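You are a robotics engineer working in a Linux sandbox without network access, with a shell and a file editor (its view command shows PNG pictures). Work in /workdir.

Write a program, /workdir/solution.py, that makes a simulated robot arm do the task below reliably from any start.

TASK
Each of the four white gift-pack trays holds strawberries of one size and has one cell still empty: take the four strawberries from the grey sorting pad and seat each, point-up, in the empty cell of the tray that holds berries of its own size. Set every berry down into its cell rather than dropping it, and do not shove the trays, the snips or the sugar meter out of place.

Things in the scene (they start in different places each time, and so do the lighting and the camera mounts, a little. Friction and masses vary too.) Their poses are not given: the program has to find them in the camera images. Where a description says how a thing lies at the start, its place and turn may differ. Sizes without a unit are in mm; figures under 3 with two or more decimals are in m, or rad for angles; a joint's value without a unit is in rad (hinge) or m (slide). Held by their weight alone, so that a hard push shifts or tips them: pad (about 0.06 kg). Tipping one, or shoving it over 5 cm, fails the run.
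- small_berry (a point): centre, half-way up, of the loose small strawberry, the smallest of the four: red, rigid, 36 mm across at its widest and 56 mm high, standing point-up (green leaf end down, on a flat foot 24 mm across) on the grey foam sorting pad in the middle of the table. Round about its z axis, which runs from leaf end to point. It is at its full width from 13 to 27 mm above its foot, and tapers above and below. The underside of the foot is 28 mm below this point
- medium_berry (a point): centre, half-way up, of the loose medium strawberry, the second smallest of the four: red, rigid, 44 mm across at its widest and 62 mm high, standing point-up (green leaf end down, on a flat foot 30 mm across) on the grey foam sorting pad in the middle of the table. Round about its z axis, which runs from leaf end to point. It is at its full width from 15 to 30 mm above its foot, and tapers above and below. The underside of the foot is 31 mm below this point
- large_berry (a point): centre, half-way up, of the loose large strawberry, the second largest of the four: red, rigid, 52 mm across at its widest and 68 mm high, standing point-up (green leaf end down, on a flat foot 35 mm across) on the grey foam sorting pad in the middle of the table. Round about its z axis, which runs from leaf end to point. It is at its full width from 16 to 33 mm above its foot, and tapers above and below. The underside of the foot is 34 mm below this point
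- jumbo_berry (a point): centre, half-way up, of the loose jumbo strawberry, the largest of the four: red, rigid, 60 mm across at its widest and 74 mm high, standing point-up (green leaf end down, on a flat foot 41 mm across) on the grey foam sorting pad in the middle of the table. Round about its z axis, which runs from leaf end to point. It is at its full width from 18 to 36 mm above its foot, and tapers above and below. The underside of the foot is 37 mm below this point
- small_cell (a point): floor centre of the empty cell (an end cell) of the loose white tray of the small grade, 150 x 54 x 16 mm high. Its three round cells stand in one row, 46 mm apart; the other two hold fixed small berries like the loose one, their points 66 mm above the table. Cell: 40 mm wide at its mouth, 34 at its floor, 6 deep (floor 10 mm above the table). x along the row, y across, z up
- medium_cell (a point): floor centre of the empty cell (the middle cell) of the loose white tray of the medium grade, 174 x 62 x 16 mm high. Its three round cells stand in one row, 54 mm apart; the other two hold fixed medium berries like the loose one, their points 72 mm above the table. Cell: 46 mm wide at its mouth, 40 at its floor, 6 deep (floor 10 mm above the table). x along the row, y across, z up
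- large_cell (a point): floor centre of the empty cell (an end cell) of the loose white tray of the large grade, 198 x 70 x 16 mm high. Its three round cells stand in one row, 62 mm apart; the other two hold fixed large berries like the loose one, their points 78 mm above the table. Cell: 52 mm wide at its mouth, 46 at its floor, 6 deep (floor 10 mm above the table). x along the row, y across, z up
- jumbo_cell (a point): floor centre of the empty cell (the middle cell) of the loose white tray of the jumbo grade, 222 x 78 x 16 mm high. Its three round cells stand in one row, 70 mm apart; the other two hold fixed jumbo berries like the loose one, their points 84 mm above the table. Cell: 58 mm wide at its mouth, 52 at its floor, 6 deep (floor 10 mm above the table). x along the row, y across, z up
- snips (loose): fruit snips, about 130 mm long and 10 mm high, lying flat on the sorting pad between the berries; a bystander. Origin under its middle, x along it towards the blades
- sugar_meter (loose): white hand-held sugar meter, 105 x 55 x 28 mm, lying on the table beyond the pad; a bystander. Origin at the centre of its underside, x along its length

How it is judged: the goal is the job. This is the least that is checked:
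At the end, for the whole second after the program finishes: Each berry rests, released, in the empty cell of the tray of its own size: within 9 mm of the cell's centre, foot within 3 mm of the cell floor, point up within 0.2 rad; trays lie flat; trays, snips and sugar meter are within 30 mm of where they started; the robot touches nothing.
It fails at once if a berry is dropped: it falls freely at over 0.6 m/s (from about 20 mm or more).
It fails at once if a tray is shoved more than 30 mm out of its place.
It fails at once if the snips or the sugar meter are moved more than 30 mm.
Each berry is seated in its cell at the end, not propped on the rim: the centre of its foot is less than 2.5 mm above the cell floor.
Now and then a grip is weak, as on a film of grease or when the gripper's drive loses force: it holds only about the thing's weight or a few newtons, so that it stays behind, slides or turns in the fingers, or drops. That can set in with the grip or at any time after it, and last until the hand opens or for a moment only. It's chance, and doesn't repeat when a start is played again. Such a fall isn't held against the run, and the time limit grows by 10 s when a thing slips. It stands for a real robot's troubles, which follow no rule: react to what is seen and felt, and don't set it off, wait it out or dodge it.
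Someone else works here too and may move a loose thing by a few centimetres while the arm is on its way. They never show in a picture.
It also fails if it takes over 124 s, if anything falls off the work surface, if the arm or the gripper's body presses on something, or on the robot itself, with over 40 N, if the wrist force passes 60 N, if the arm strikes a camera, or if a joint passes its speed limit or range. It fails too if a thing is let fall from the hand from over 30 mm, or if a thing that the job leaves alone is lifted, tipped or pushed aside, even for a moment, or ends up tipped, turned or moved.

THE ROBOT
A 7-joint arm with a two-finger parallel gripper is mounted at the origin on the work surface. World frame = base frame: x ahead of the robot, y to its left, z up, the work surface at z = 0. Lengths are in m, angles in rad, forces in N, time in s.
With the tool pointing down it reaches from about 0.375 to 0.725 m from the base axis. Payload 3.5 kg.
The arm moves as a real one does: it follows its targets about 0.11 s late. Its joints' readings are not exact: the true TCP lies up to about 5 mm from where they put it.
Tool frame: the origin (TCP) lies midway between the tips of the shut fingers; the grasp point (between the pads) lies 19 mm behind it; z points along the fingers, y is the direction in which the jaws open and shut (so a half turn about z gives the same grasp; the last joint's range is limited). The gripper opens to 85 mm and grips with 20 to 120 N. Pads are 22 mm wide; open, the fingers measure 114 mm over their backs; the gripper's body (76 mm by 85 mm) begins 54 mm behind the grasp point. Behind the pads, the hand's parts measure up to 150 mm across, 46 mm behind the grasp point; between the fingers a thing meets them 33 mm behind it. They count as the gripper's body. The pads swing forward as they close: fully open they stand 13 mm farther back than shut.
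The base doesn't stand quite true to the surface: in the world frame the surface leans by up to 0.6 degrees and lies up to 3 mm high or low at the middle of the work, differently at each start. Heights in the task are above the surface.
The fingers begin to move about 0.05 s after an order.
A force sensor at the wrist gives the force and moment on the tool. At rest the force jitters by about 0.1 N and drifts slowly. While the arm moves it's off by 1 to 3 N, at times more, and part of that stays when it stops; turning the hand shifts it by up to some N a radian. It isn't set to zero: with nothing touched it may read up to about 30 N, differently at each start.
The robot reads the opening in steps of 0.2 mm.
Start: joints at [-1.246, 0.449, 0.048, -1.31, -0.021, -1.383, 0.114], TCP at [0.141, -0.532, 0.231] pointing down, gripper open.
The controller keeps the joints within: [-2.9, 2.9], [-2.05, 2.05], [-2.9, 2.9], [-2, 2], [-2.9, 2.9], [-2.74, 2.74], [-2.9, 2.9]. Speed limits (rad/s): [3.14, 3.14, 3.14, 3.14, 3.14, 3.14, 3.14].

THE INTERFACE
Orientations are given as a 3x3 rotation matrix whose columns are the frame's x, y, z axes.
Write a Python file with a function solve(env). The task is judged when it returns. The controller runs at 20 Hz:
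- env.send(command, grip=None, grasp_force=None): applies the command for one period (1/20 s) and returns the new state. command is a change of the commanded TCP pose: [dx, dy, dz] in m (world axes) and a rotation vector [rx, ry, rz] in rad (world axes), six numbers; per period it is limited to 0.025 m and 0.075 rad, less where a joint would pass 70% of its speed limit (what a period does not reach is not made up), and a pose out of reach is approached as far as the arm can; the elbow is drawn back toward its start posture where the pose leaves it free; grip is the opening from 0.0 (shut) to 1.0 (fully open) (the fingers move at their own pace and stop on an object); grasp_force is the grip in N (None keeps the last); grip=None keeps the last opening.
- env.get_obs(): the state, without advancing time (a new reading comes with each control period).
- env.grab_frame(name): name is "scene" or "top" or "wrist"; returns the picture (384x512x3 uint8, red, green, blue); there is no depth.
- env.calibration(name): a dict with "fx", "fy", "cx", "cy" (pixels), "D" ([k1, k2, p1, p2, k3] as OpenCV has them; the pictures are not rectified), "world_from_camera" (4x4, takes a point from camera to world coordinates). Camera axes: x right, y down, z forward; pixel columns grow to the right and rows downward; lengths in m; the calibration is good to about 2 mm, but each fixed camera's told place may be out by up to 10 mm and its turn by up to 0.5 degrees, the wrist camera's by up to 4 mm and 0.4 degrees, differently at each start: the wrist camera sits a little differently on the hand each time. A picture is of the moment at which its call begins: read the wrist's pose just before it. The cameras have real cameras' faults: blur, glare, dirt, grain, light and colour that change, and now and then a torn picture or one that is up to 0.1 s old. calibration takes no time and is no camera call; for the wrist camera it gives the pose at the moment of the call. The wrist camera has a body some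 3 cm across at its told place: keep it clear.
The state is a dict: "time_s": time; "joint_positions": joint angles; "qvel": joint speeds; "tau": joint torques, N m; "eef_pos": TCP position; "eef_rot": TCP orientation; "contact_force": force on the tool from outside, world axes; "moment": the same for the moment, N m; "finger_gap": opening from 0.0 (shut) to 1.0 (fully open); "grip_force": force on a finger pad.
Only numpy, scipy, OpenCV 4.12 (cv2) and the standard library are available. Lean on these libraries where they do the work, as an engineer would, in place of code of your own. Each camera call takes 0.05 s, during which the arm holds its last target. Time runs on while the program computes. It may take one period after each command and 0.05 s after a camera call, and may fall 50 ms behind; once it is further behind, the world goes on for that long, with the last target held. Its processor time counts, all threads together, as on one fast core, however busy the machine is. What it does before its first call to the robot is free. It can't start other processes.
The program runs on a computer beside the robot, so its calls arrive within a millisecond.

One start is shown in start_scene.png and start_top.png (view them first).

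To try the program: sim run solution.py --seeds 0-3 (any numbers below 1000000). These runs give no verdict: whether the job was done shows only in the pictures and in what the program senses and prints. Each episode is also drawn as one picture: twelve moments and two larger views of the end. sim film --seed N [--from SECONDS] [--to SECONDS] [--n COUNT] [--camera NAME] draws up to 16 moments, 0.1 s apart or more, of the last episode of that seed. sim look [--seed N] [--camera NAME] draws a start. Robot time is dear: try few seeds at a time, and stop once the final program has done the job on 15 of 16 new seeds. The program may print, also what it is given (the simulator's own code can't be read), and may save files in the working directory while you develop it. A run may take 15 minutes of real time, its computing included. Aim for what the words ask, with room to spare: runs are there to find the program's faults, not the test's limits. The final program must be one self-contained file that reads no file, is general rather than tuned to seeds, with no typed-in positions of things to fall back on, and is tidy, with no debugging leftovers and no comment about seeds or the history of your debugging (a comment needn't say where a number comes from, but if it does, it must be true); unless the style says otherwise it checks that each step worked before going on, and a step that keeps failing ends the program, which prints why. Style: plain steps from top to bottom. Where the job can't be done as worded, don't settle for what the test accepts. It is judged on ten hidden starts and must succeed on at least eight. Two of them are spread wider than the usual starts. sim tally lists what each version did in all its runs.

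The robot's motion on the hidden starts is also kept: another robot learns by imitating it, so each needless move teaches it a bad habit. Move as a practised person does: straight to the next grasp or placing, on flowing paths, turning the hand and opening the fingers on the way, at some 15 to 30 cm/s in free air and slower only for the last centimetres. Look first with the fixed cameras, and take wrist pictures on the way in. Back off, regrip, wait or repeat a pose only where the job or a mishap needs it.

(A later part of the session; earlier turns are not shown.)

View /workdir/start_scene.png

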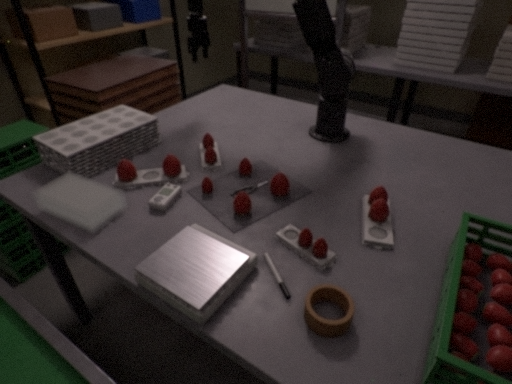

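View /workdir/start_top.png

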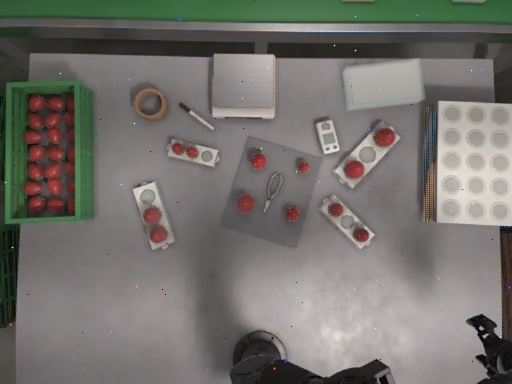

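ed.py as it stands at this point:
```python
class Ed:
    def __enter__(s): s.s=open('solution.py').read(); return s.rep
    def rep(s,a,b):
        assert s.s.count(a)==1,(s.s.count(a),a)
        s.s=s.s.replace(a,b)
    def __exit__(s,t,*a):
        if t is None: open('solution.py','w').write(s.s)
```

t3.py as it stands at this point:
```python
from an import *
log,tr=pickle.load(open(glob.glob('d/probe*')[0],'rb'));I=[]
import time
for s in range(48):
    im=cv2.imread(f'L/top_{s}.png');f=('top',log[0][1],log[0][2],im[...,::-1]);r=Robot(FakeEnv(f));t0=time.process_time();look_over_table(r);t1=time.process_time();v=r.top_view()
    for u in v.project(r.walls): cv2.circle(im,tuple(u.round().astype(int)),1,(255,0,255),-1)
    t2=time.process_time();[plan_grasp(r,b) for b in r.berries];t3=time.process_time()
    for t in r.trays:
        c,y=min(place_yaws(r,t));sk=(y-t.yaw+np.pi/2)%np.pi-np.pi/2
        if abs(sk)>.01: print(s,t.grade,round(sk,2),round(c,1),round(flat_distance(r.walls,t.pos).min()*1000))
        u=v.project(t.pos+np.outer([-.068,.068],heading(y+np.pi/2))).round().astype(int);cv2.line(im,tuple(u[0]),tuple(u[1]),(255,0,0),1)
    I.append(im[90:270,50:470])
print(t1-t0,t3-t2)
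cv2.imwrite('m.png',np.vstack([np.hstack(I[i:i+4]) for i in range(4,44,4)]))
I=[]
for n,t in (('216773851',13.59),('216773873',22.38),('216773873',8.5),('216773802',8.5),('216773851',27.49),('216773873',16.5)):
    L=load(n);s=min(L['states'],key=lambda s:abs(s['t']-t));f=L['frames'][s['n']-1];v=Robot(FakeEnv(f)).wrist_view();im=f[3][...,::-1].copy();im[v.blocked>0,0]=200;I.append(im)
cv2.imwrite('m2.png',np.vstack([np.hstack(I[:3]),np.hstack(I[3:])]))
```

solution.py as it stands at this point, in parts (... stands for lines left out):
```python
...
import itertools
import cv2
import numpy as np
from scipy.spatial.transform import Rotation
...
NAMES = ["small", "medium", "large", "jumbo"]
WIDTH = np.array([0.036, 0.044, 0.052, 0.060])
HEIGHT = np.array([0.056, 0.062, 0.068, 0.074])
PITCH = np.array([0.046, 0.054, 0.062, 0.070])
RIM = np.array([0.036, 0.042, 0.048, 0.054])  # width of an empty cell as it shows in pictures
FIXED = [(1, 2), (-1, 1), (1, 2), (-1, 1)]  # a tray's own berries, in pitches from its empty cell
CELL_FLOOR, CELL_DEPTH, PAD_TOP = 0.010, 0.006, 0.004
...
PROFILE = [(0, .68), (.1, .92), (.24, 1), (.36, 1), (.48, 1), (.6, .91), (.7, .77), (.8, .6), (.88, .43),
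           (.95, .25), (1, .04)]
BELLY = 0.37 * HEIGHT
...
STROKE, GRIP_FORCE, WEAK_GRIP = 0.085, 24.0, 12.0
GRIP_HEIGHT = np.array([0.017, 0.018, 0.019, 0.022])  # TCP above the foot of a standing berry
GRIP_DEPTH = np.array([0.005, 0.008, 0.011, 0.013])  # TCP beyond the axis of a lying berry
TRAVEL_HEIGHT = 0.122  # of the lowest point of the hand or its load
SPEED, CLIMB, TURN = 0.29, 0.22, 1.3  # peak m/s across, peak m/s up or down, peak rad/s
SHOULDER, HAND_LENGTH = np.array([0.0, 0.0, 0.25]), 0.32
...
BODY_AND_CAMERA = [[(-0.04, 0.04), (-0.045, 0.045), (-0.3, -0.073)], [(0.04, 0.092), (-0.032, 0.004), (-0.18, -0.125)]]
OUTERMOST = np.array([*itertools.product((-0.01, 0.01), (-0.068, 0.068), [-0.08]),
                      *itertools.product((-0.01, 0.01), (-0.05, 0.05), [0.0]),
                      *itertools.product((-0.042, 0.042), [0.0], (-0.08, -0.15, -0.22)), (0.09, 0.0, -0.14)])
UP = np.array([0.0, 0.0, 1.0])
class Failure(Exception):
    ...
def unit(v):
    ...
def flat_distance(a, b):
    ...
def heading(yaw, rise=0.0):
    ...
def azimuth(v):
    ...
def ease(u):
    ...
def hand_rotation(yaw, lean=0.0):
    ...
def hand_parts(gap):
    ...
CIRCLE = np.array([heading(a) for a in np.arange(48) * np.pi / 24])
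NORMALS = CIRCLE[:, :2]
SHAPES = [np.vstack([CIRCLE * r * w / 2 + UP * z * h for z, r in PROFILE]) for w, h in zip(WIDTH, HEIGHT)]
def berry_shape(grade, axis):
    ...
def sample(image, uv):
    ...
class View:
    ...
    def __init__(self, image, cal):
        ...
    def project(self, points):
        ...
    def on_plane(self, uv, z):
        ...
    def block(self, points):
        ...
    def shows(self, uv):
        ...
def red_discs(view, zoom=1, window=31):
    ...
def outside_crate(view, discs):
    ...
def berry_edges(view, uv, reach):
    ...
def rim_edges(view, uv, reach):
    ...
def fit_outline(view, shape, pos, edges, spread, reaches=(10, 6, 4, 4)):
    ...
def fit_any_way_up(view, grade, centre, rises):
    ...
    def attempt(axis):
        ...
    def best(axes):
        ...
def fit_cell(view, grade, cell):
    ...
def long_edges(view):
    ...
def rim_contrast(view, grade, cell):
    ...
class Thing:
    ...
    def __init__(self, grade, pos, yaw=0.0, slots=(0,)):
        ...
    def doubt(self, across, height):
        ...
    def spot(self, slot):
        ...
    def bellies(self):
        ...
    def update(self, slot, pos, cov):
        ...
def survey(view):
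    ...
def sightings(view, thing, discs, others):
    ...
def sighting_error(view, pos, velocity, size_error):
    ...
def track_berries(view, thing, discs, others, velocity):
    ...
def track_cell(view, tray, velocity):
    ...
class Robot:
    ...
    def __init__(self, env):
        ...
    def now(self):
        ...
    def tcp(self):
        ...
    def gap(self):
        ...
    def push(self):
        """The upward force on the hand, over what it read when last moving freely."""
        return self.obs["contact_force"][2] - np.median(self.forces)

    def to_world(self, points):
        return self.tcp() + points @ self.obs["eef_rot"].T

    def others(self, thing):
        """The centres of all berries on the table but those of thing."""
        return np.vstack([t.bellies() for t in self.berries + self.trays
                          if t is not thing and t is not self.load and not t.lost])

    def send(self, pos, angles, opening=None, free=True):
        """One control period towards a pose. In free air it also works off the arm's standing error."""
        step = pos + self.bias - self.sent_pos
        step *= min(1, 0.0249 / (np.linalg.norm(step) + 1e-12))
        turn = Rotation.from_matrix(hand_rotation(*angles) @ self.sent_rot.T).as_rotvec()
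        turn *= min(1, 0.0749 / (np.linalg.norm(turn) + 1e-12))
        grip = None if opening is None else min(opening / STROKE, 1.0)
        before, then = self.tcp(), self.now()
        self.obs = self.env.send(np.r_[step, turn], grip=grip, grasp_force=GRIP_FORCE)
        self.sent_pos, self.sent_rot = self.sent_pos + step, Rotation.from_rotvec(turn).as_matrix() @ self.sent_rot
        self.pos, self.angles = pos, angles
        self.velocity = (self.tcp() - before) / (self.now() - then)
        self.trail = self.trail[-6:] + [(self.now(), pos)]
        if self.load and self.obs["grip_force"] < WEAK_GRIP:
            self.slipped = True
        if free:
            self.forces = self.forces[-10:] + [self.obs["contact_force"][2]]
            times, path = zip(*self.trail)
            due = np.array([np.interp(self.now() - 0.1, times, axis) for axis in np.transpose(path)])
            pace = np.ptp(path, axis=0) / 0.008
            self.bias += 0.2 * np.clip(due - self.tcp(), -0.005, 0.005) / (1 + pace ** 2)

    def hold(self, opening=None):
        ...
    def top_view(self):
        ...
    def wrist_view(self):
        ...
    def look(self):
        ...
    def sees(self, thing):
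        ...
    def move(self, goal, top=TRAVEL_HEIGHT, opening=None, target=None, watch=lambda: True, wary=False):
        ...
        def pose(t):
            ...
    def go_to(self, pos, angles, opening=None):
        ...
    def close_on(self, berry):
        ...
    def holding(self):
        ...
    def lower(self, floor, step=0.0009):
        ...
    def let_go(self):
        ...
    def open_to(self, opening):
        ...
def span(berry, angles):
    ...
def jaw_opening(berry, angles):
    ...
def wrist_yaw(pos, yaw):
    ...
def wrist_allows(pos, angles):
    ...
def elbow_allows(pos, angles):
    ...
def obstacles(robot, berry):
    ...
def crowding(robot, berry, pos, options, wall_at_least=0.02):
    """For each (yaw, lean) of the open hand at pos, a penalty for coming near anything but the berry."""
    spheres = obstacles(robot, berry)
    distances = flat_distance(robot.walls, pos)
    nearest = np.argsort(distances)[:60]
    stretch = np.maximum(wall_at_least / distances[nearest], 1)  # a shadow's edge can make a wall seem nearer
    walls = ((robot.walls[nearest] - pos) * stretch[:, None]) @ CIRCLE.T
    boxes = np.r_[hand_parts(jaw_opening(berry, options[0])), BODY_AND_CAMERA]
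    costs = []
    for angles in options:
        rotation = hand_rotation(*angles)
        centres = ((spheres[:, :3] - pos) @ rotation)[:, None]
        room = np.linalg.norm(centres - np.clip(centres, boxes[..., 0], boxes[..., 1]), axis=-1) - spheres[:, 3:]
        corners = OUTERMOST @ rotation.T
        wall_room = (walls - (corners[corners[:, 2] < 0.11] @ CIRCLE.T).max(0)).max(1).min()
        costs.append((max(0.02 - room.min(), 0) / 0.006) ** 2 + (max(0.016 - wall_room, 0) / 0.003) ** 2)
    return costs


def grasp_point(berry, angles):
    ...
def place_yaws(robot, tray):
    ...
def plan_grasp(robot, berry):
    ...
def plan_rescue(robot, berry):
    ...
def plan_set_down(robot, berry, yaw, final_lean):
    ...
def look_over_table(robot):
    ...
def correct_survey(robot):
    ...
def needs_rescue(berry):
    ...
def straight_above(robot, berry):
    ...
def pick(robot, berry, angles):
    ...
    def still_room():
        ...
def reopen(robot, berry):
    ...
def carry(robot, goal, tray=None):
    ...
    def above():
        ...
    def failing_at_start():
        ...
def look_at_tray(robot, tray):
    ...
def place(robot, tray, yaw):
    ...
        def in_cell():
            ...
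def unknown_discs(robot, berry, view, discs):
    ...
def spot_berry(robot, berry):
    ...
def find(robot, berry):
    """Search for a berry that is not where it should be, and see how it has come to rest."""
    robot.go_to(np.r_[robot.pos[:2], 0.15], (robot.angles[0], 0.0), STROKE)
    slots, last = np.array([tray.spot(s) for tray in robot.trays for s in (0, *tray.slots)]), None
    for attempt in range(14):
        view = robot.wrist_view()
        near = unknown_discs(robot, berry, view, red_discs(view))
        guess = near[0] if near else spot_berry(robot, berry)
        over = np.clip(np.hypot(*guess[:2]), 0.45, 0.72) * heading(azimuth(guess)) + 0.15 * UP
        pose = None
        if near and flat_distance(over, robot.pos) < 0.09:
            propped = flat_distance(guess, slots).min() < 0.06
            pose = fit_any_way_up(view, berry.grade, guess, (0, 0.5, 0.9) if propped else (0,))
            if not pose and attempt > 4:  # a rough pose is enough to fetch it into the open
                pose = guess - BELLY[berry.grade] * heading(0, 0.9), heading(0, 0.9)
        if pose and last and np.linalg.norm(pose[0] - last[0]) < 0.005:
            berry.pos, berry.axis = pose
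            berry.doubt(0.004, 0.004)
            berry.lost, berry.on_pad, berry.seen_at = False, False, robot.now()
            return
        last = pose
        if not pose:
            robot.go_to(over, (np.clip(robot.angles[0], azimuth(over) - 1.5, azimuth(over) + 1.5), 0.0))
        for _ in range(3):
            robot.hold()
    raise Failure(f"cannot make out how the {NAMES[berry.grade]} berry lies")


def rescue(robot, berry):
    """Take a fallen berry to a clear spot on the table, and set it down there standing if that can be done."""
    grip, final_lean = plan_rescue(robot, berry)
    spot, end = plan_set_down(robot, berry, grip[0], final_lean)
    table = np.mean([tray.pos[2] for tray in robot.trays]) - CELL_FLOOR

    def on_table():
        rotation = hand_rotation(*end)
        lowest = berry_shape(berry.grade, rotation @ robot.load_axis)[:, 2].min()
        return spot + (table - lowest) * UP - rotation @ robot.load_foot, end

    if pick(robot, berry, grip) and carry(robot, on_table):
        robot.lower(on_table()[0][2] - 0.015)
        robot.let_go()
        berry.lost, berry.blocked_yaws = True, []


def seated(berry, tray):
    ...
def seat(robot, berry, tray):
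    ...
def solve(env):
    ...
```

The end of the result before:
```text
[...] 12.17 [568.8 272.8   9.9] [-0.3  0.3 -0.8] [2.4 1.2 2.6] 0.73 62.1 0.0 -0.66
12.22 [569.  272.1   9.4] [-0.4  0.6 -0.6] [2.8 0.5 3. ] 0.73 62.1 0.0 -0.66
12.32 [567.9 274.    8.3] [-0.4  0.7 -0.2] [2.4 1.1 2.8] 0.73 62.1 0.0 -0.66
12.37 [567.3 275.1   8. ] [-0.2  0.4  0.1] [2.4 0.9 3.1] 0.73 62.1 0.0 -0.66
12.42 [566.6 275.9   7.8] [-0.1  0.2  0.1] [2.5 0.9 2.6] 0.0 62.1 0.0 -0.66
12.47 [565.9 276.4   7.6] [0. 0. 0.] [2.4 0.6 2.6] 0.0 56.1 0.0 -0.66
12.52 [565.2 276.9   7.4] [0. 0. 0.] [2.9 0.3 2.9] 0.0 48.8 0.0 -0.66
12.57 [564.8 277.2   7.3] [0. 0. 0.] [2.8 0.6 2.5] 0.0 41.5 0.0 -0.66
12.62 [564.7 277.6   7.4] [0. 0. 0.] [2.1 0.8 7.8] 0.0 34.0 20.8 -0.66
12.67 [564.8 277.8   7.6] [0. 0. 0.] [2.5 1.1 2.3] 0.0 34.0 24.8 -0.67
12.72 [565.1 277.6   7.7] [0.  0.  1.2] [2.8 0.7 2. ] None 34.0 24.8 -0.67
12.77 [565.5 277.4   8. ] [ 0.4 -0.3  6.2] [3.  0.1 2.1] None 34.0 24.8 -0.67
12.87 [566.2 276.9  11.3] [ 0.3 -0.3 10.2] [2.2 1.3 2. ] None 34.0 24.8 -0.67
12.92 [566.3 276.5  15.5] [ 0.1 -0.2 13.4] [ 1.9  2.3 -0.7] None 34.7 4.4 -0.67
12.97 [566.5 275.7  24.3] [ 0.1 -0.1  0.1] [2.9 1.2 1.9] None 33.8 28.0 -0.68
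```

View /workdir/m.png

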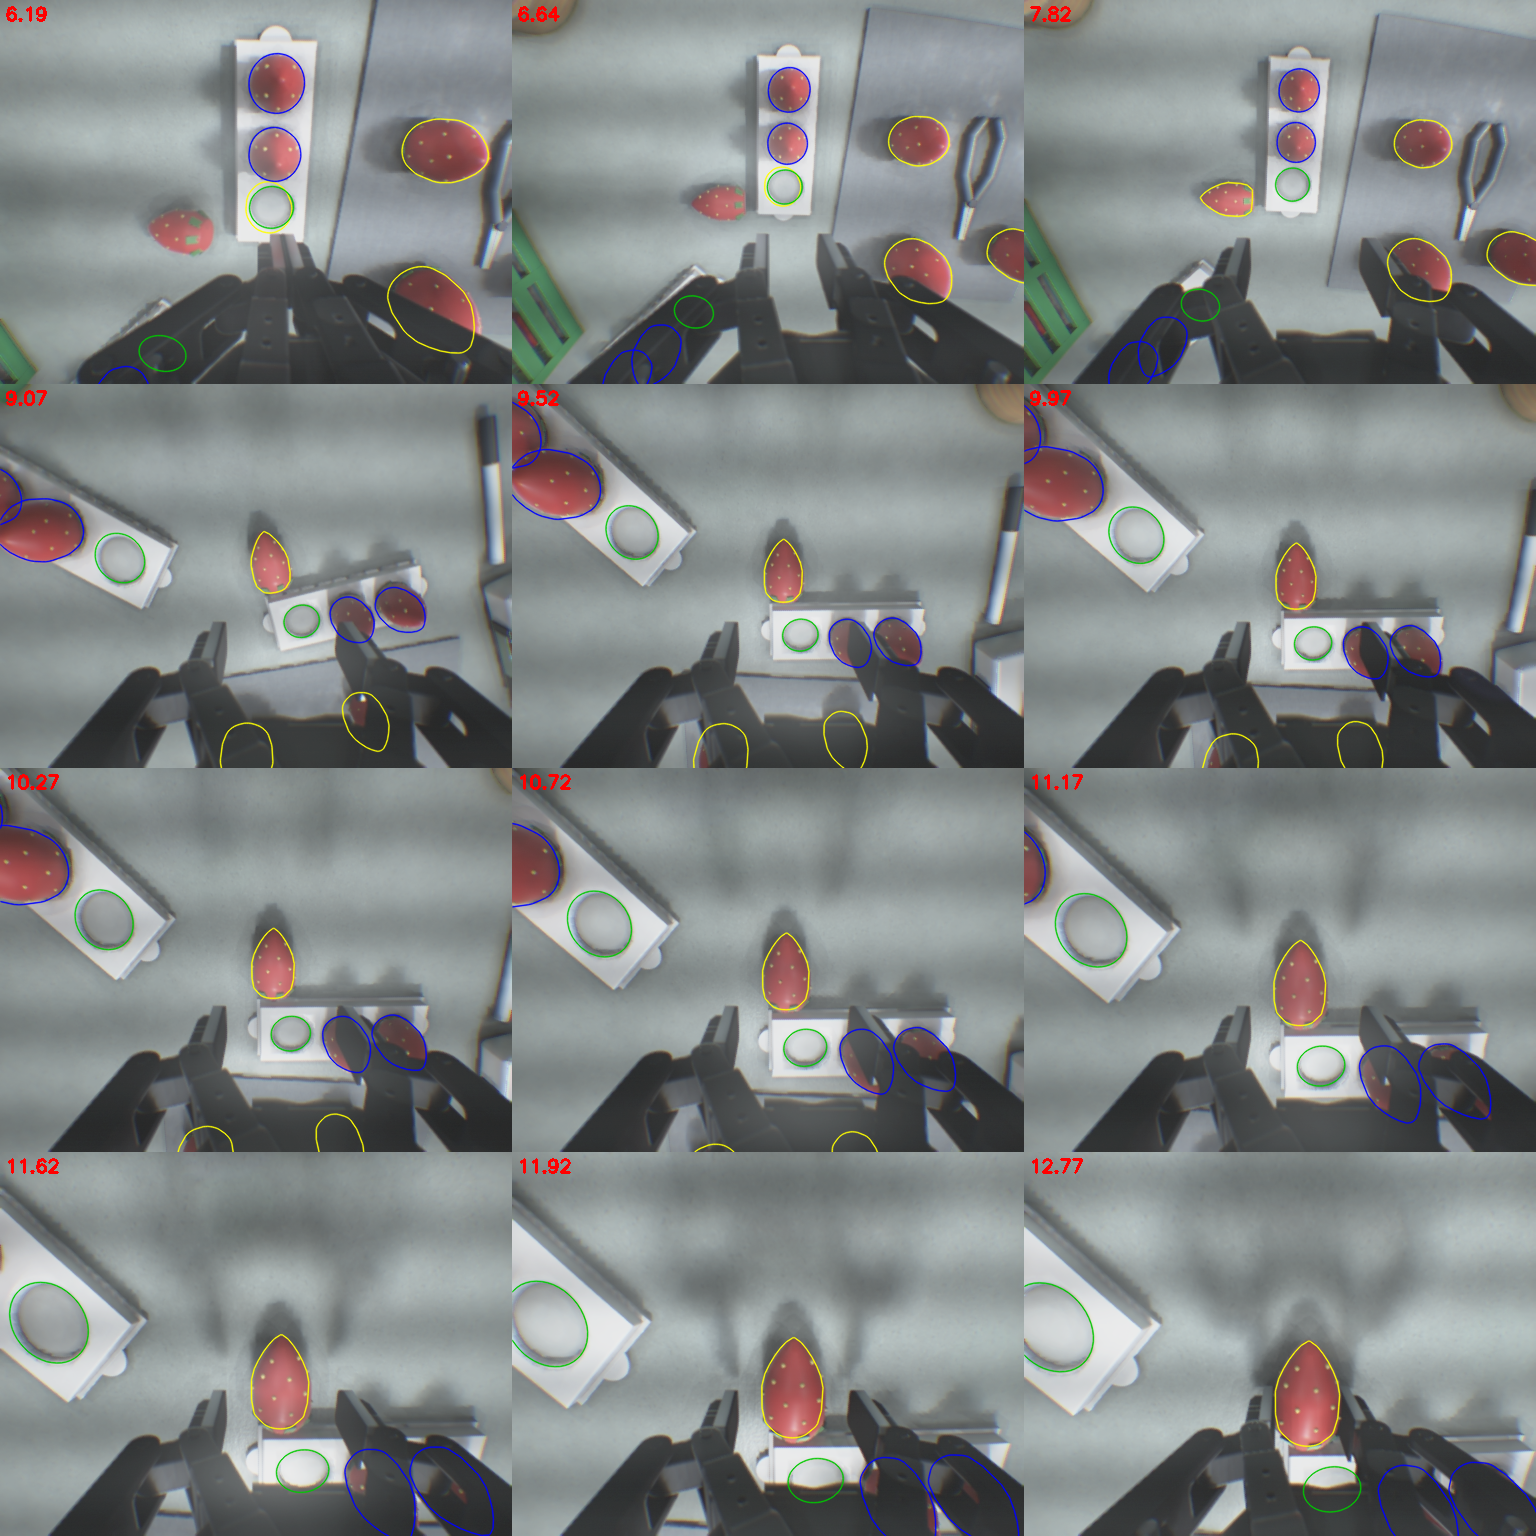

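```bash
cd /workdir; python3 - <<'E'
from ed import Ed
import re
with Ed() as rep:
    rep("""    distances = flat_distance(robot.walls, pos)
    nearest = np.argsort(distances)[:60]
    stretch = np.maximum(wall_at_least / distances[nearest], 1)  # a shadow's edge can make a wall seem nearer
    walls = ((robot.walls[nearest] - pos) * stretch[:, None]) @ CIRCLE.T
""","""    walls = (robot.walls[np.argsort(flat_distance(robot.walls, pos))[:60]] - pos) * [1, 1, 0]
    too_near = max(wall_at_least - np.linalg.norm(walls[0]), 0)  # a shadow's edge can pass for the wall's
    walls = (walls + too_near * unit(walls[:10].mean(0))) @ CIRCLE.T
""")
    rep("self.bias += 0.2 *","self.bias += 0.1 *")
    rep("""            berry.pos, berry.axis = pose
            berry.doubt(0.004, 0.004)
""","""            foot, berry.axis = pose
            sunk = max(robot.table_height() - foot[2] - berry_shape(berry.grade, berry.axis)[:, 2].min(), 0)
            berry.pos = foot + sunk * (view.eye - foot) / (view.eye - foot)[2]
            berry.doubt(0.004, 0.002)
""")
    rep("    table = np.mean([tray.pos[2] for tray in robot.trays]) - CELL_FLOOR\n","")
    rep("spot + (table - lowest)","spot + (robot.table_height() - lowest)")
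    rep("    def others(self","    def table_height(self):\n        return np.mean([tray.pos[2] for tray in self.trays]) - CELL_FLOOR\n\n    def others(self")
s=open('solution.py').read()
s=re.sub(r'\n *print\("set down".*','',s);s=re.sub(r'\n *print\(\[\(b\.pos.*','',s)
open('solution.py','w').write(s)
E
python3 t3.py | head -20; cat solution.py | sed -n '300,$p'; awk 'length>120' solution.py | wc -l
```

```text
0 0 0.4 1.7 77
7 3 -0.55 5.2 73
10 1 0.4 1.3 61
13 0 -0.55 5.7 60
15 0 0.7 19.0 56
15 2 0.4 1.3 356
21 2 -0.4 1.3 73
23 0 0.4 1.7 78
24 0 -0.4 1.7 57
25 0 -0.4 1.7 127
25 2 -0.55 6.2 68
28 2 -0.7 8.5 69
30 1 -0.2 0.3 66
31 1 -0.2 0.8 79
32 0 0.2 0.3 61
35 0 0.2 0.5 107
35 1 -0.55 3.5 64
39 2 0.4 1.3 125
40 0 0.2 0.3 156
43 2 0.2 0.3 245


def survey(view):
    """Find the four loose berries and the four trays in a top view; None if they are not all there."""
    discs = outside_crate(view, red_discs(view, 3, 9))
    if not 12 <= len(discs) <= 20:
        return None
    places, widths = np.array([p for p, _ in discs]), np.array([w for _, w in discs])
    misfit = ((widths[:, None] - WIDTH) / 0.003) ** 2
    options = []
    for grade, (near, far) in enumerate(FIXED):
        pairs = []
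        for i, j in itertools.permutations(range(len(discs)), 2):
            row = places[j] - places[i]
            miss = np.linalg.norm(row) - (far - near) * PITCH[grade]
            if abs(miss) < 0.012 and (near > 0 or i < j):
                cell = (places[i] + places[j]) / 2 - (near + far) / 2 * PITCH[grade] * unit(row)
                tray = Thing(grade, [*cell[:2], CELL_FLOOR], azimuth(row), FIXED[grade])
                here, there = (rim_contrast(view, grade, tray.spot(slot)) for slot in (0, near + far))
                tray.end_known = near < 0 or here > there + 6
                pairs.append(((miss / 0.002) ** 2 + misfit[[i, j], grade].sum() - here, {i, j}, tray))
        options.append(sorted(pairs, key=lambda pair: pair[0])[:3])
    best, best_cost = None, np.inf
    for choice in itertools.product(*options):
        spare = set(range(len(discs))).difference(*(pair[1] for pair in choice))
        for loose in itertools.combinations(spare, 4) if len(spare) == len(discs) - 8 else []:
            loose = sorted(loose, key=lambda k: widths[k])
            scatter = flat_distance(places[loose], places[loose].mean(0)).max()
            cost = sum(pair[0] for pair in choice) + misfit[loose, range(4)].sum() + (scatter / 0.04) ** 2
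            if cost < best_cost and scatter < 0.22:
                berries = [Thing(grade, [*places[k, :2], PAD_TOP]) for grade, k in enumerate(loose)]
                best, best_cost = (berries, [pair[2] for pair in choice]), cost
    return best


def sightings(view, thing, discs, others):
    """Fit the berries of a thing in a wrist view, minding the others; returns [(slot, foot, covariance)]."""
    grade, bellies = thing.grade, thing.bellies()
    near = [[np.r_[p[:2], belly[2]] for p, w in discs if abs(w - WIDTH[grade]) < 0.006
             and flat_distance(p, belly) < 0.07 and flat_distance(p, others).min() > 0.02] for belly in bellies]
    matches = [m for m in itertools.product(*near)
               if len(m) == 1 or flat_distance(m[1] - m[0], bellies[1] - bellies[0]) < 0.4 * PITCH[grade]]
    if matches:
        starts = min(matches, key=lambda m: np.linalg.norm(m - bellies))
    else:
        limit = 0.45 * flat_distance(bellies[0], bellies[-1])
        starts = [next((p for p in ps if flat_distance(p, belly) < limit), belly) for ps, belly in zip(near, bellies)]
    shape = berry_shape(grade, thing.axis)
    fits = [fit_outline(view, shape, start - BELLY[grade] * thing.axis, berry_edges, (0.02, 0.02, 0.012))
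            for start in starts]
    return [(slot, *fit[:2]) for slot, fit in zip(thing.slots, fits) if fit and abs(fit[0][2] - thing.pos[2]) < 0.018]


def sighting_error(view, pos, velocity, size_error):
    """Covariance of what an outline fit cannot know: arm error, edge bias and the picture's age."""
    ray = pos - view.eye
    return (0.004 ** 2 * (ray @ ray) * np.eye(3) + size_error ** 2 * np.outer(ray, ray)
            + 0.032 ** 2 * np.outer(velocity, velocity))


def track_berries(view, thing, discs, others, velocity):
    """Refine a thing's place from its berries, following it if it was moved. True if they were seen."""
    size_error = 0.015 if len(thing.slots) == 1 else 0.04
    seen = [(slot, pos, cov + sighting_error(view, pos, velocity, size_error))
            for slot, pos, cov in sightings(view, thing, discs, others)]
    if any([thing.update(*s) for s in seen]):
        thing.strays = 0
        return True
    thing.strays += bool(seen)
    jump = max([flat_distance(pos, thing.spot(slot)) for slot, pos, _ in seen], default=0)
    if thing.strays >= 2 or jump > 0.015 + 0.12 * np.linalg.norm(velocity[:2]):
        thing.doubt(0.03, 0.003)
        return any([thing.update(*s) for s in seen])
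    return False


def track_cell(view, tray, velocity):
    """Refine a tray's place from the rim of its empty cell. True if that was seen."""
    fit = fit_cell(view, tray.grade, tray.pos)
    return bool(fit) and tray.update(0, fit[0], fit[1] + sighting_error(view, fit[0], velocity, 0.025))


# ---------------------------------------------------------------- the robot

class Robot:
    """The arm, its hand and its wrist camera, with what they know of the things."""

    def __init__(self, env):
        self.env, self.obs = env, env.get_obs()
        self.pos, self.angles = self.tcp(), np.array([azimuth(self.obs["eef_rot"][:, 0]), 0.0])  # yaw, lean
        self.sent_pos, self.sent_rot = self.tcp(), np.array(self.obs["eef_rot"])
        self.trail = [(self.now() - 1, self.pos)]
        self.bias, self.velocity = np.zeros(3), np.zeros(3)
        self.forces = [self.obs["contact_force"][2]]
        self.berries, self.trays = [], []
        self.pad, self.walls, self.survey_corrected = None, None, False
        self.last_look = np.r_[self.pos, self.angles]
        self.camera_error = 0.0  # along the jaw axis, learnt from where a held berry shows
        self.load = self.load_foot = self.load_axis = None  # the berry in the hand and its pose in the tool frame
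        self.slipped = False

    def now(self):
        return self.obs["time_s"]

    def tcp(self):
        return np.array(self.obs["eef_pos"])

    def gap(self):
        return self.obs["finger_gap"] * STROKE

    def push(self):
        """The upward force on the hand, over what it read when last moving freely."""
        return self.obs["contact_force"][2] - np.median(self.forces)

    def to_world(self, points):
        return self.tcp() + points @ self.obs["eef_rot"].T

    def table_height(self):
        return np.mean([tray.pos[2] for tray in self.trays]) - CELL_FLOOR

    def others(self, thing):
        """The centres of all berries on the table but those of thing."""
        return np.vstack([t.bellies() for t in self.berries + self.trays
                          if t is not thing and t is not self.load and not t.lost])

    def send(self, pos, angles, opening=None, free=True):
        """One control period towards a pose. In free air it also works off the arm's standing error."""
        step = pos + self.bias - self.sent_pos
        step *= min(1, 0.0249 / (np.linalg.norm(step) + 1e-12))
        turn = Rotation.from_matrix(hand_rotation(*angles) @ self.sent_rot.T).as_rotvec()
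        turn *= min(1, 0.0749 / (np.linalg.norm(turn) + 1e-12))
        grip = None if opening is None else min(opening / STROKE, 1.0)
        before, then = self.tcp(), self.now()
        self.obs = self.env.send(np.r_[step, turn], grip=grip, grasp_force=GRIP_FORCE)
        self.sent_pos, self.sent_rot = self.sent_pos + step, Rotation.from_rotvec(turn).as_matrix() @ self.sent_rot
        self.pos, self.angles = pos, angles
        self.velocity = (self.tcp() - before) / (self.now() - then)
        self.trail = self.trail[-6:] + [(self.now(), pos)]
        if self.load and self.obs["grip_force"] < WEAK_GRIP:
            self.slipped = True
        if free:
            self.forces = self.forces[-10:] + [self.obs["contact_force"][2]]
            times, path = zip(*self.trail)
            due = np.array([np.interp(self.now() - 0.1, times, axis) for axis in np.transpose(path)])
            pace = np.ptp(path, axis=0) / 0.008
            self.bias += 0.1 * np.clip(due - self.tcp(), -0.005, 0.005) / (1 + pace ** 2)

    def hold(self, opening=None):
        self.send(self.pos, self.angles, opening, free=False)

    def top_view(self):
        frames = [self.env.grab_frame("top") for _ in range(3)]
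        return View(np.median(frames, axis=0), self.env.calibration("top"))

    def wrist_view(self):
        """A wrist picture with the hand's own parts blocked out."""
        self.obs = self.env.get_obs()
        cal = self.env.calibration("wrist")
        view = View(self.env.grab_frame("wrist"), cal)
        view.eye = view.eye - self.camera_error * self.obs["eef_rot"][:, 1]
        for part in hand_parts(self.gap()):
            view.block(self.to_world(np.array(list(itertools.product(*part)))))
        return view

    def look(self):
        """Take a wrist picture and update the load and every thing near the hand."""
        view = self.wrist_view()
        if self.load:
            shape = berry_shape(self.load.grade, self.obs["eef_rot"] @ self.load_axis)
            foot = self.to_world(self.load_foot)
            fit = fit_outline(view, shape, foot, berry_edges, (0.002, 0.002, 0.01 if self.slipped else 0.0003))
            if fit:
                change = 0.6 * (fit[0] - foot) @ self.obs["eef_rot"]
                if self.load.axis is UP:  # the jaws centre it, so a sideways offset is the camera's
                    self.camera_error, change[1] = self.camera_error + change[1], 0.0
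                self.load_foot += change
            view.block(shape + self.to_world(self.load_foot))
        discs = red_discs(view)
        moved, self.last_look = np.r_[self.pos, self.angles] - self.last_look, np.r_[self.pos, self.angles]
        drift = 0.0004 ** 2 + 0.003 ** 2 * (abs(moved[3]) + 2 * np.linalg.norm(moved[:2]))  # arm and camera errors
        for thing in self.berries + self.trays:
            thing.cov = thing.cov + np.diag([drift, drift, 0.0003 ** 2, 0.002 ** 2])
            if thing is self.load or thing.lost or self.now() > thing.filled_at + 1.2:
                continue
            if flat_distance(thing.pos, view.eye) < 0.25:
                seen = track_berries(view, thing, discs, self.others(thing), self.velocity)
                if thing in self.trays and self.now() < thing.filled_at and track_cell(view, thing, self.velocity):
                    seen = thing.end_known = True
                if seen:
                    thing.seen_at = self.now()

    def sees(self, thing):
        """Whether a thing was seen just now, or is in one of three more pictures."""
        for _ in range(3):
            if self.now() - thing.seen_at > 0.4:
                self.hold()
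                self.look()
        return self.now() - thing.seen_at <= 0.4 and thing.end_known

    def move(self, goal, top=TRAVEL_HEIGHT, opening=None, target=None, watch=lambda: True, wary=False):
        """Arch over to goal() -> (TCP position, (yaw, lean)) by way of TCP height top, looking on the way.

        The path bends to follow the goal. Stops and returns False if watch() does, if the target is not
        in sight before the hand sinks between the things, or if the hand comes down on something.
        A wary move comes down slowly, for places where unknown things may be in the way.
        """
        start, first = self.pos, self.angles
        end, last = (np.array(part) for part in goal())
        distance, angle = flat_distance(start, end), np.abs(last - first) @ [1, 1.5]
        across = max(1.5 * distance / SPEED, 1.5 * angle / TURN, 2.2 * np.sqrt(distance), 0.1)
        up, down = (max(1.5 * abs(top - z) / CLIMB, 2.2 * np.sqrt(abs(top - z)), 0.1) for z in (start[2], end[2]))
        if start[2] > top:
            up = max(up, 0.8 * across)
        down *= 4 if wary else 1.25
        leave = 0.5 * up if start[2] < top - 0.04 else 0.0
        sink = max(leave + across - 0.5 * min(down, across, 1.0), up)
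        total = max(sink + down - 0.05, leave + across)

        def pose(t):
            s = ease((t - leave) / across)
            z = start[2] + (top - start[2]) * ease(t / up) + (end[2] - top) * ease((t - sink) / down)
            yaw, lean = first[0] + s * (last[0] - first[0]), first[1] * (1 - s) ** 2 + last[1] * s ** 2
            return np.r_[(start + s * (end - start))[:2], z], np.array([yaw, lean])

        t, looked, checked = 0.0, False, target is None
        while t < total:
            # A picture takes a period of its own, which the steps before and after it make up for.
            (p0, a0), (p1, a1) = pose(t), pose(t + 0.15)
            looking = (flat_distance(p0, p1) < 0.15 * 0.18 or t > sink - 0.4) and np.linalg.norm(a1 - a0) < 0.15
            for beside_picture in (looked, looking):
                t += 0.075 if beside_picture else 0.05
                closing_in = t > sink and self.pos[2] < top - 0.025
                if closing_in and not checked:
                    checked = self.sees(target)
                    if not checked:
                        return False
                wanted, wanted_angles = goal()
                if closing_in and flat_distance(wanted, end) > 0.009:
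                    return self.move(goal, top, opening, target, watch, wary)
                end += np.clip(0.6 * (wanted - end), -0.006, 0.006)
                last += np.clip(0.5 * (wanted_angles - last), -0.02, 0.02)
                self.send(*pose(t), opening=opening if t > leave else None)
                bumped = t > sink and self.push() > 8
                if bumped or not watch():
                    self.pos = np.r_[self.pos[:2], max(self.pos[2], self.tcp()[2] + 0.004 * bumped)]
                    self.hold()
                    return False
            looked = looking and t < total
            if looked:
                self.look()
        return True

    def go_to(self, pos, angles, opening=None):
        """A move to a fixed pose in free air."""
        self.move(lambda: (pos, angles), max(pos[2], TRAVEL_HEIGHT), opening)

    def close_on(self, berry):
        """Shut the fingers; True if they then hold something as wide as the berry, and firmly."""
        for _ in range(20):
            gap = self.gap()
            self.hold(0.0)
            if gap - self.gap() < 0.0015 and (self.obs["grip_force"] > 0 or self.gap() < 0.02):
                break
        widest = WIDTH[berry.grade] if berry.axis is UP else HEIGHT[berry.grade]
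        if not WIDTH[berry.grade] - 0.0055 < self.gap() < widest + 0.003 or self.obs["grip_force"] < WEAK_GRIP:
            return False
        self.load, self.slipped = berry, False
        self.load_foot, self.load_axis = np.array([berry.pos - self.tcp(), berry.axis]) @ self.obs["eef_rot"]
        if berry.axis is UP:
            self.load_foot[1] = 0.0
        return True

    def holding(self):
        firm = self.obs["grip_force"] > WEAK_GRIP
        return self.gap() > (0.012 if firm else WIDTH[self.load.grade] - 0.012)

    def lower(self, floor, step=0.0009):
        """Creep down until something bears the load, or the TCP is at height floor."""
< truncated lines 299-400 >
...ith most room and least turning: (cost, pick, place)."""
    pos = grasp_point(berry, None)
    yaws = azimuth(pos) + np.arange(-2.4, 2.8, 0.2)
    picks = zip(crowding(robot, berry, pos, [(yaw, 0) for yaw in yaws]), yaws)
    places = place_yaws(robot, robot.trays[berry.grade])
    return min((c1 + c2 + 0.5 * (pick - robot.angles[0]) ** 2 + 0.5 * (place - pick) ** 2, pick, place)
               for c1, pick in picks for c2, place in places)


def plan_rescue(robot, berry):
    """How to grip a fallen berry: the hand's (yaw, lean), and its lean when it sets the berry down.

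    Best is to lean towards the berry's point, since leaning the other way then stands it up.
    Failing that, any grasp with room will do to fetch the berry to where that can be done.
    """
    ways = []
    if abs(berry.axis[2]) < 0.2:
        ways += [(0.8 - lean, azimuth(side * berry.axis), side * lean, side * (lean - np.pi / 2))
                 for side in (1, -1) for lean in (0.8, 0.65)]
    ways += [(4 + 3 * abs(lean) + 6 * abs(np.sin(turn)), azimuth(berry.axis) + turn, lean, 0.0)
             for turn in np.arange(12) * np.pi / 6 for lean in (0.0, -0.3, 0.3, -0.6, 0.6)]
    choices = []
    for cost, yaw, lean, final_lean in ways:
        angles = (wrist_yaw(berry.pos, yaw), lean)
        pos = grasp_point(berry, angles)
        if wrist_allows(pos, angles) and elbow_allows(pos, angles):
            cost += crowding(robot, berry, pos, [angles])[0] + 0.2 * abs(angles[0] - robot.angles[0])
            cost += 30 * sum(abs(np.cos(yaw - tried)) > 0.7 for tried in berry.blocked_yaws)
            choices.append((cost, angles, final_lean))
    if not choices or min(choices)[0] > 50:
        raise Failure(f"the {NAMES[berry.grade]} berry lies out of reach or where the hand has no room")
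    return min(choices)[1:]


def plan_set_down(robot, berry, yaw, final_lean):
    """The nearest clear spot on the bare table for a berry gripped at yaw, and the hand's (yaw, lean) there."""
    taken, choices = obstacles(robot, berry)[:, :3], []
    for bearing in np.arange(-1.5, 1.51, 0.1):
        spot = 0.53 * heading(bearing)
        if flat_distance(spot, taken).min() > 0.1 and flat_distance(spot, robot.pad) > 0.27:
            for side in (-1, 1):  # the berry's axis, and so any lean, goes across the arm's reach
                angles = (wrist_yaw(spot, yaw - azimuth(berry.axis) + bearing + side * np.pi / 2), final_lean)
                if wrist_allows(spot, angles) and crowding(robot, berry, spot + 0.02 * UP, [angles])[0] < 0.5:
                    choices.append((flat_distance(spot, berry.pos) + 0.1 * abs(angles[0] - yaw), bearing, angles))
    if not choices:
        raise Failure(f"there is no room to stand the {NAMES[berry.grade]} berry up")
    _, bearing, angles = min(choices)
    return 0.53 * heading(bearing), angles


# ---------------------------------------------------------------- the steps

def look_over_table(robot):
    """Find the berries, the trays and the walls beside them with the top camera."""
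    for _ in range(4):
        view = robot.top_view()
        things = survey(view)
        if things:
            break
    else:
        raise Failure("the top camera does not show four loose berries and four trays")
    robot.berries, robot.trays = things
    robot.pad = np.mean([berry.pos for berry in robot.berries], axis=0)
    view.block(robot.pad + 0.22 * CIRCLE)
    for tray in robot.trays:
        view.block(np.vstack([tray.spot(slot) + 0.8 * PITCH[tray.grade] * CIRCLE for slot in (0, *tray.slots)]))
    robot.walls = long_edges(view)


def correct_survey(robot):
    """Take the top camera's error, known from what the wrist camera has seen, out of all the rest."""
    things = robot.berries + robot.trays
    error = np.median([t.pos - t.surveyed for t in things if t.seen_at > 0], axis=0) * [1, 1, 0]
    robot.walls, robot.survey_corrected = robot.walls + error, True
    for thing in things:
        if thing.seen_at < 0:
            thing.pos = thing.pos + error


def needs_rescue(berry):
    """Whether a berry has toppled, or is too far out for a hand that points down."""
    return berry.axis is not UP or np.hypot(*berry.pos[:2]) > 0.77


def straight_above(robot, berry):
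    return flat_distance(grasp_point(berry, robot.angles), robot.pos) < 0.008


def pick(robot, berry, angles):
    """Come down astride a berry and grip it. True if it is held."""
    top = robot.pos[2] if straight_above(robot, berry) and np.allclose(angles, robot.angles) else TRAVEL_HEIGHT
    fallen = needs_rescue(berry)
    planned, = crowding(robot, berry, grasp_point(berry, angles), [angles])

    def still_room():
        return crowding(robot, berry, grasp_point(berry, angles), [angles])[0] < 2 * planned + 6

    robot.move(lambda: (grasp_point(berry, angles), angles), top, jaw_opening(berry, angles),
               target=None if fallen else berry, watch=still_room, wary=fallen)
    if not still_room():
        print(f"Things have moved around the {NAMES[berry.grade]} berry: choosing another grasp.")
    elif np.linalg.norm(grasp_point(berry, angles) - robot.pos) > 0.008:
        print(f"The {NAMES[berry.grade]} berry is not where it was, or something is in the way.")
        berry.lost = True
        berry.blocked_yaws.append(angles[0])
    elif not robot.close_on(berry):
        print(f"No firm hold of the {NAMES[berry.grade]} berry.")
        reopen(robot, berry)
    elif not robot.survey_corrected:
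        correct_survey(robot)
    return robot.load is berry


def reopen(robot, berry):
    """After a grip that came to nothing, open the fingers and see whether the berry is still between them."""
    robot.open_to(jaw_opening(berry, robot.angles))
    berry.seen_at = -np.inf
    berry.doubt(0.005, 0.002)
    berry.lost = not robot.sees(berry)


def carry(robot, goal, tray=None):
    """Take the load to just above where goal() would set it down. False if it is no longer in the hand."""
    berry, origin, gap = robot.load, robot.pos, robot.gap()

    def above():
        pos, angles = goal()
        return pos + (0.025 if robot.slipped else 0.005 if tray and berry.on_pad else 0.01) * UP, angles

    def failing_at_start():
        failing = robot.obs["grip_force"] < WEAK_GRIP or robot.slipped and robot.gap() < gap - 0.0025
        return failing and flat_distance(robot.pos, origin) < 0.006 and robot.pos[2] < origin[2] + 0.07

    robot.move(above, TRAVEL_HEIGHT + 0.012, target=tray, watch=lambda: robot.holding() and not failing_at_start())
    if robot.slipped and flat_distance(robot.pos, origin) < 0.006:
        print(f"The grip on the {NAMES[berry.grade]} berry gave way: taking it again.")
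        for _ in range(4):
            robot.hold()
        if robot.holding():
            robot.lower(origin[2], 0.0015)
        robot.load = None
        reopen(robot, berry)
    elif not robot.holding():
        print(f"The {NAMES[berry.grade]} berry slipped out of the hand.")
        berry.pos, berry.lost, robot.load = robot.tcp() * [1, 1, 0], True, None
    return robot.load is berry


def look_at_tray(robot, tray):
    """Hold the camera where it sees the whole tray beside the load, and find it and its empty cell anew."""
    print(f"Taking a closer look at the {NAMES[tray.grade]} tray.")
    middle = tray.spot(np.mean([0, *tray.slots]))
    robot.go_to(np.r_[(middle - 0.075 * heading(robot.angles[0]))[:2], 0.22], robot.angles)
    tray.doubt(0.02, 0.003)
    for _ in range(3):
        robot.look()
    if not tray.end_known:
        view = robot.wrist_view()
        here, there = (rim_contrast(view, tray.grade, cell) + 20 * bool(fit_cell(view, tray.grade, cell))
                       for cell in (tray.spot(0), tray.spot(3)))
        if there > here + 2:
            tray.pos, tray.yaw = tray.spot(3), tray.yaw + np.pi
            tray.doubt(0.003, 0.003)
        tray.end_known = True


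def place(robot, tray, yaw):
    """Carry the load to the tray's empty cell and set it down there. True if it was let go in the cell."""
    berry = robot.load
    if berry.on_pad:  # the height it was picked from tells that of the cell better than pictures do
        tray.pos[2] = berry.pos[2] - PAD_TOP + CELL_FLOOR
        tray.cov[2, :] = tray.cov[:, 2] = 0
        tray.cov[2, 2] = 0.0015 ** 2
    for _ in range(4):
        skew = yaw - tray.yaw

        def in_cell():
            return tray.pos - hand_rotation(tray.yaw + skew) @ robot.load_foot, (tray.yaw + skew, 0.0)

        if not carry(robot, in_cell, tray):
            return False
        if flat_distance(in_cell()[0], robot.pos) < 0.004 and robot.pos[2] < in_cell()[0][2] + 0.035:
            robot.lower(in_cell()[0][2] - 0.009)
            robot.let_go()
            berry.filled_at = tray.filled_at = robot.now()
            return True
        look_at_tray(robot, tray)
        yaw = min(place_yaws(robot, tray), key=lambda way: way[0] + 0.5 * (way[1] - robot.angles[0]) ** 2)[1]
    raise Failure(f"cannot get to the empty cell of the {NAMES[tray.grade]} tray")


def unknown_discs(robot, berry, view, discs):
    """Of the discs in a picture, those that are none of the known berries, likeliest first."""
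    if not discs:
        return []
    known, places = robot.others(berry), np.array([p for p, _ in discs])
    offsets = [(places[flat_distance(places, k).argmin()] - k) * [1, 1, 0] for k in known]
    offsets = [o for o in offsets if np.linalg.norm(o) < 0.025]
    shift = np.median(offsets, axis=0) if len(offsets) > 2 else 0
    unknown = [(abs(w - WIDTH[berry.grade]) + 0.03 * flat_distance(p, berry.pos), p - shift)
               for p, w in outside_crate(view, discs) if flat_distance(p - shift, known).min() > 0.025]
    return [p for _, p in sorted(unknown, key=lambda entry: entry[0])]


def spot_berry(robot, berry):
    """Roughly where a lost berry is: from the top camera, with the arm moved aside if it hides it."""
    for last_chance in (False, True):
        view = robot.top_view()
        guesses = unknown_discs(robot, berry, view, red_discs(view, 3, 9))
        if guesses:
            return guesses[0]
        if not last_chance:
            side = azimuth(berry.pos) - np.copysign(0.7, berry.pos[1])
            robot.go_to(0.5 * heading(side) + 0.2 * UP, (side, 0.0))
    raise Failure(f"the {NAMES[berry.grade]} berry is nowhere to be seen")


def find(robot, berry):
    """Search for a berry that is not where it should be, and see how it has come to rest."""
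    robot.go_to(np.r_[robot.pos[:2], 0.15], (robot.angles[0], 0.0), STROKE)
    slots, last = np.array([tray.spot(s) for tray in robot.trays for s in (0, *tray.slots)]), None
    for attempt in range(14):
        view = robot.wrist_view()
        near = unknown_discs(robot, berry, view, red_discs(view))
        guess = near[0] if near else spot_berry(robot, berry)
        over = np.clip(np.hypot(*guess[:2]), 0.45, 0.72) * heading(azimuth(guess)) + 0.15 * UP
        pose = None
        if near and flat_distance(over, robot.pos) < 0.09:
            propped = flat_distance(guess, slots).min() < 0.06
            pose = fit_any_way_up(view, berry.grade, guess, (0, 0.5, 0.9) if propped else (0,))
            if not pose and attempt > 4:  # a rough pose is enough to fetch it into the open
                pose = guess - BELLY[berry.grade] * heading(0, 0.9), heading(0, 0.9)
        if pose and last and np.linalg.norm(pose[0] - last[0]) < 0.005:
            foot, berry.axis = pose
            sunk = max(robot.table_height() - foot[2] - berry_shape(berry.grade, berry.axis)[:, 2].min(), 0)
            berry.pos = foot + sunk * (view.eye - foot) / (view.eye - foot)[2]
            berry.doubt(0.004, 0.002)
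            berry.lost, berry.on_pad, berry.seen_at = False, False, robot.now()
            return
        last = pose
        if not pose:
            robot.go_to(over, (np.clip(robot.angles[0], azimuth(over) - 1.5, azimuth(over) + 1.5), 0.0))
        for _ in range(3):
            robot.hold()
    raise Failure(f"cannot make out how the {NAMES[berry.grade]} berry lies")


def rescue(robot, berry):
    """Take a fallen berry to a clear spot on the table, and set it down there standing if that can be done."""
    grip, final_lean = plan_rescue(robot, berry)
    spot, end = plan_set_down(robot, berry, grip[0], final_lean)

    def on_table():
        rotation = hand_rotation(*end)
        lowest = berry_shape(berry.grade, rotation @ robot.load_axis)[:, 2].min()
        return spot + (robot.table_height() - lowest) * UP - rotation @ robot.load_foot, end

    if pick(robot, berry, grip) and carry(robot, on_table):
        robot.lower(on_table()[0][2] - 0.015)
        robot.let_go()
        berry.lost, berry.blocked_yaws = True, []


def seated(berry, tray):
    return not berry.lost and berry.axis is UP and berry.seen_at > 0 and flat_distance(berry.pos, tray.pos) < 0.006


def seat(robot, berry, tray):
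    """Bring one berry into its cell, starting over after any mishap."""
    for _ in range(8):
        if berry.lost:
            find(robot, berry)
            if flat_distance(berry.pos, tray.pos) < 0.03:  # compare the two in the same pictures
                tray.doubt(0.006, 0.003)
                for _ in range(3):
                    robot.look()
                if seated(berry, tray):
                    berry.filled_at = tray.filled_at = robot.now()
                    return
        if needs_rescue(berry):
            print(f"The {NAMES[berry.grade]} berry has fallen over or is too far out.")
            rescue(robot, berry)
            continue
        _, pick_yaw, place_yaw = plan_grasp(robot, berry)
        if straight_above(robot, berry) and robot.pos[2] < HEIGHT[berry.grade] + 0.015:
            pick_yaw = robot.angles[0]
        if pick(robot, berry, (pick_yaw, 0.0)) and place(robot, tray, place_yaw):
            return
    raise Failure(f"eight tries have not got the {NAMES[berry.grade]} berry into its cell")


def solve(env):
    robot = Robot(env)
    try:
        look_over_table(robot)
        todo = list(robot.berries)
        for _ in range(3):
            while todo:
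                berry = min(todo, key=lambda b: plan_grasp(robot, b)[0] + 10 * flat_distance(b.pos, robot.pos))
                seat(robot, berry, robot.trays[berry.grade])
                todo.remove(berry)
            robot.go_to(np.r_[robot.pos[:2], TRAVEL_HEIGHT], robot.angles)
            todo = [berry for berry, tray in zip(robot.berries, robot.trays) if not seated(berry, tray)]
            if not todo:
                print("All four berries are seated.")
                return
            for berry in todo:
                print(f"The {NAMES[berry.grade]} berry was not seen seated in its cell.")
                berry.lost, berry.filled_at, robot.trays[berry.grade].filled_at = True, np.inf, np.inf
        raise Failure("a berry does not stay seated in its cell")
    except Failure as why:
        print(f"Stopped: {why}.")
1
```

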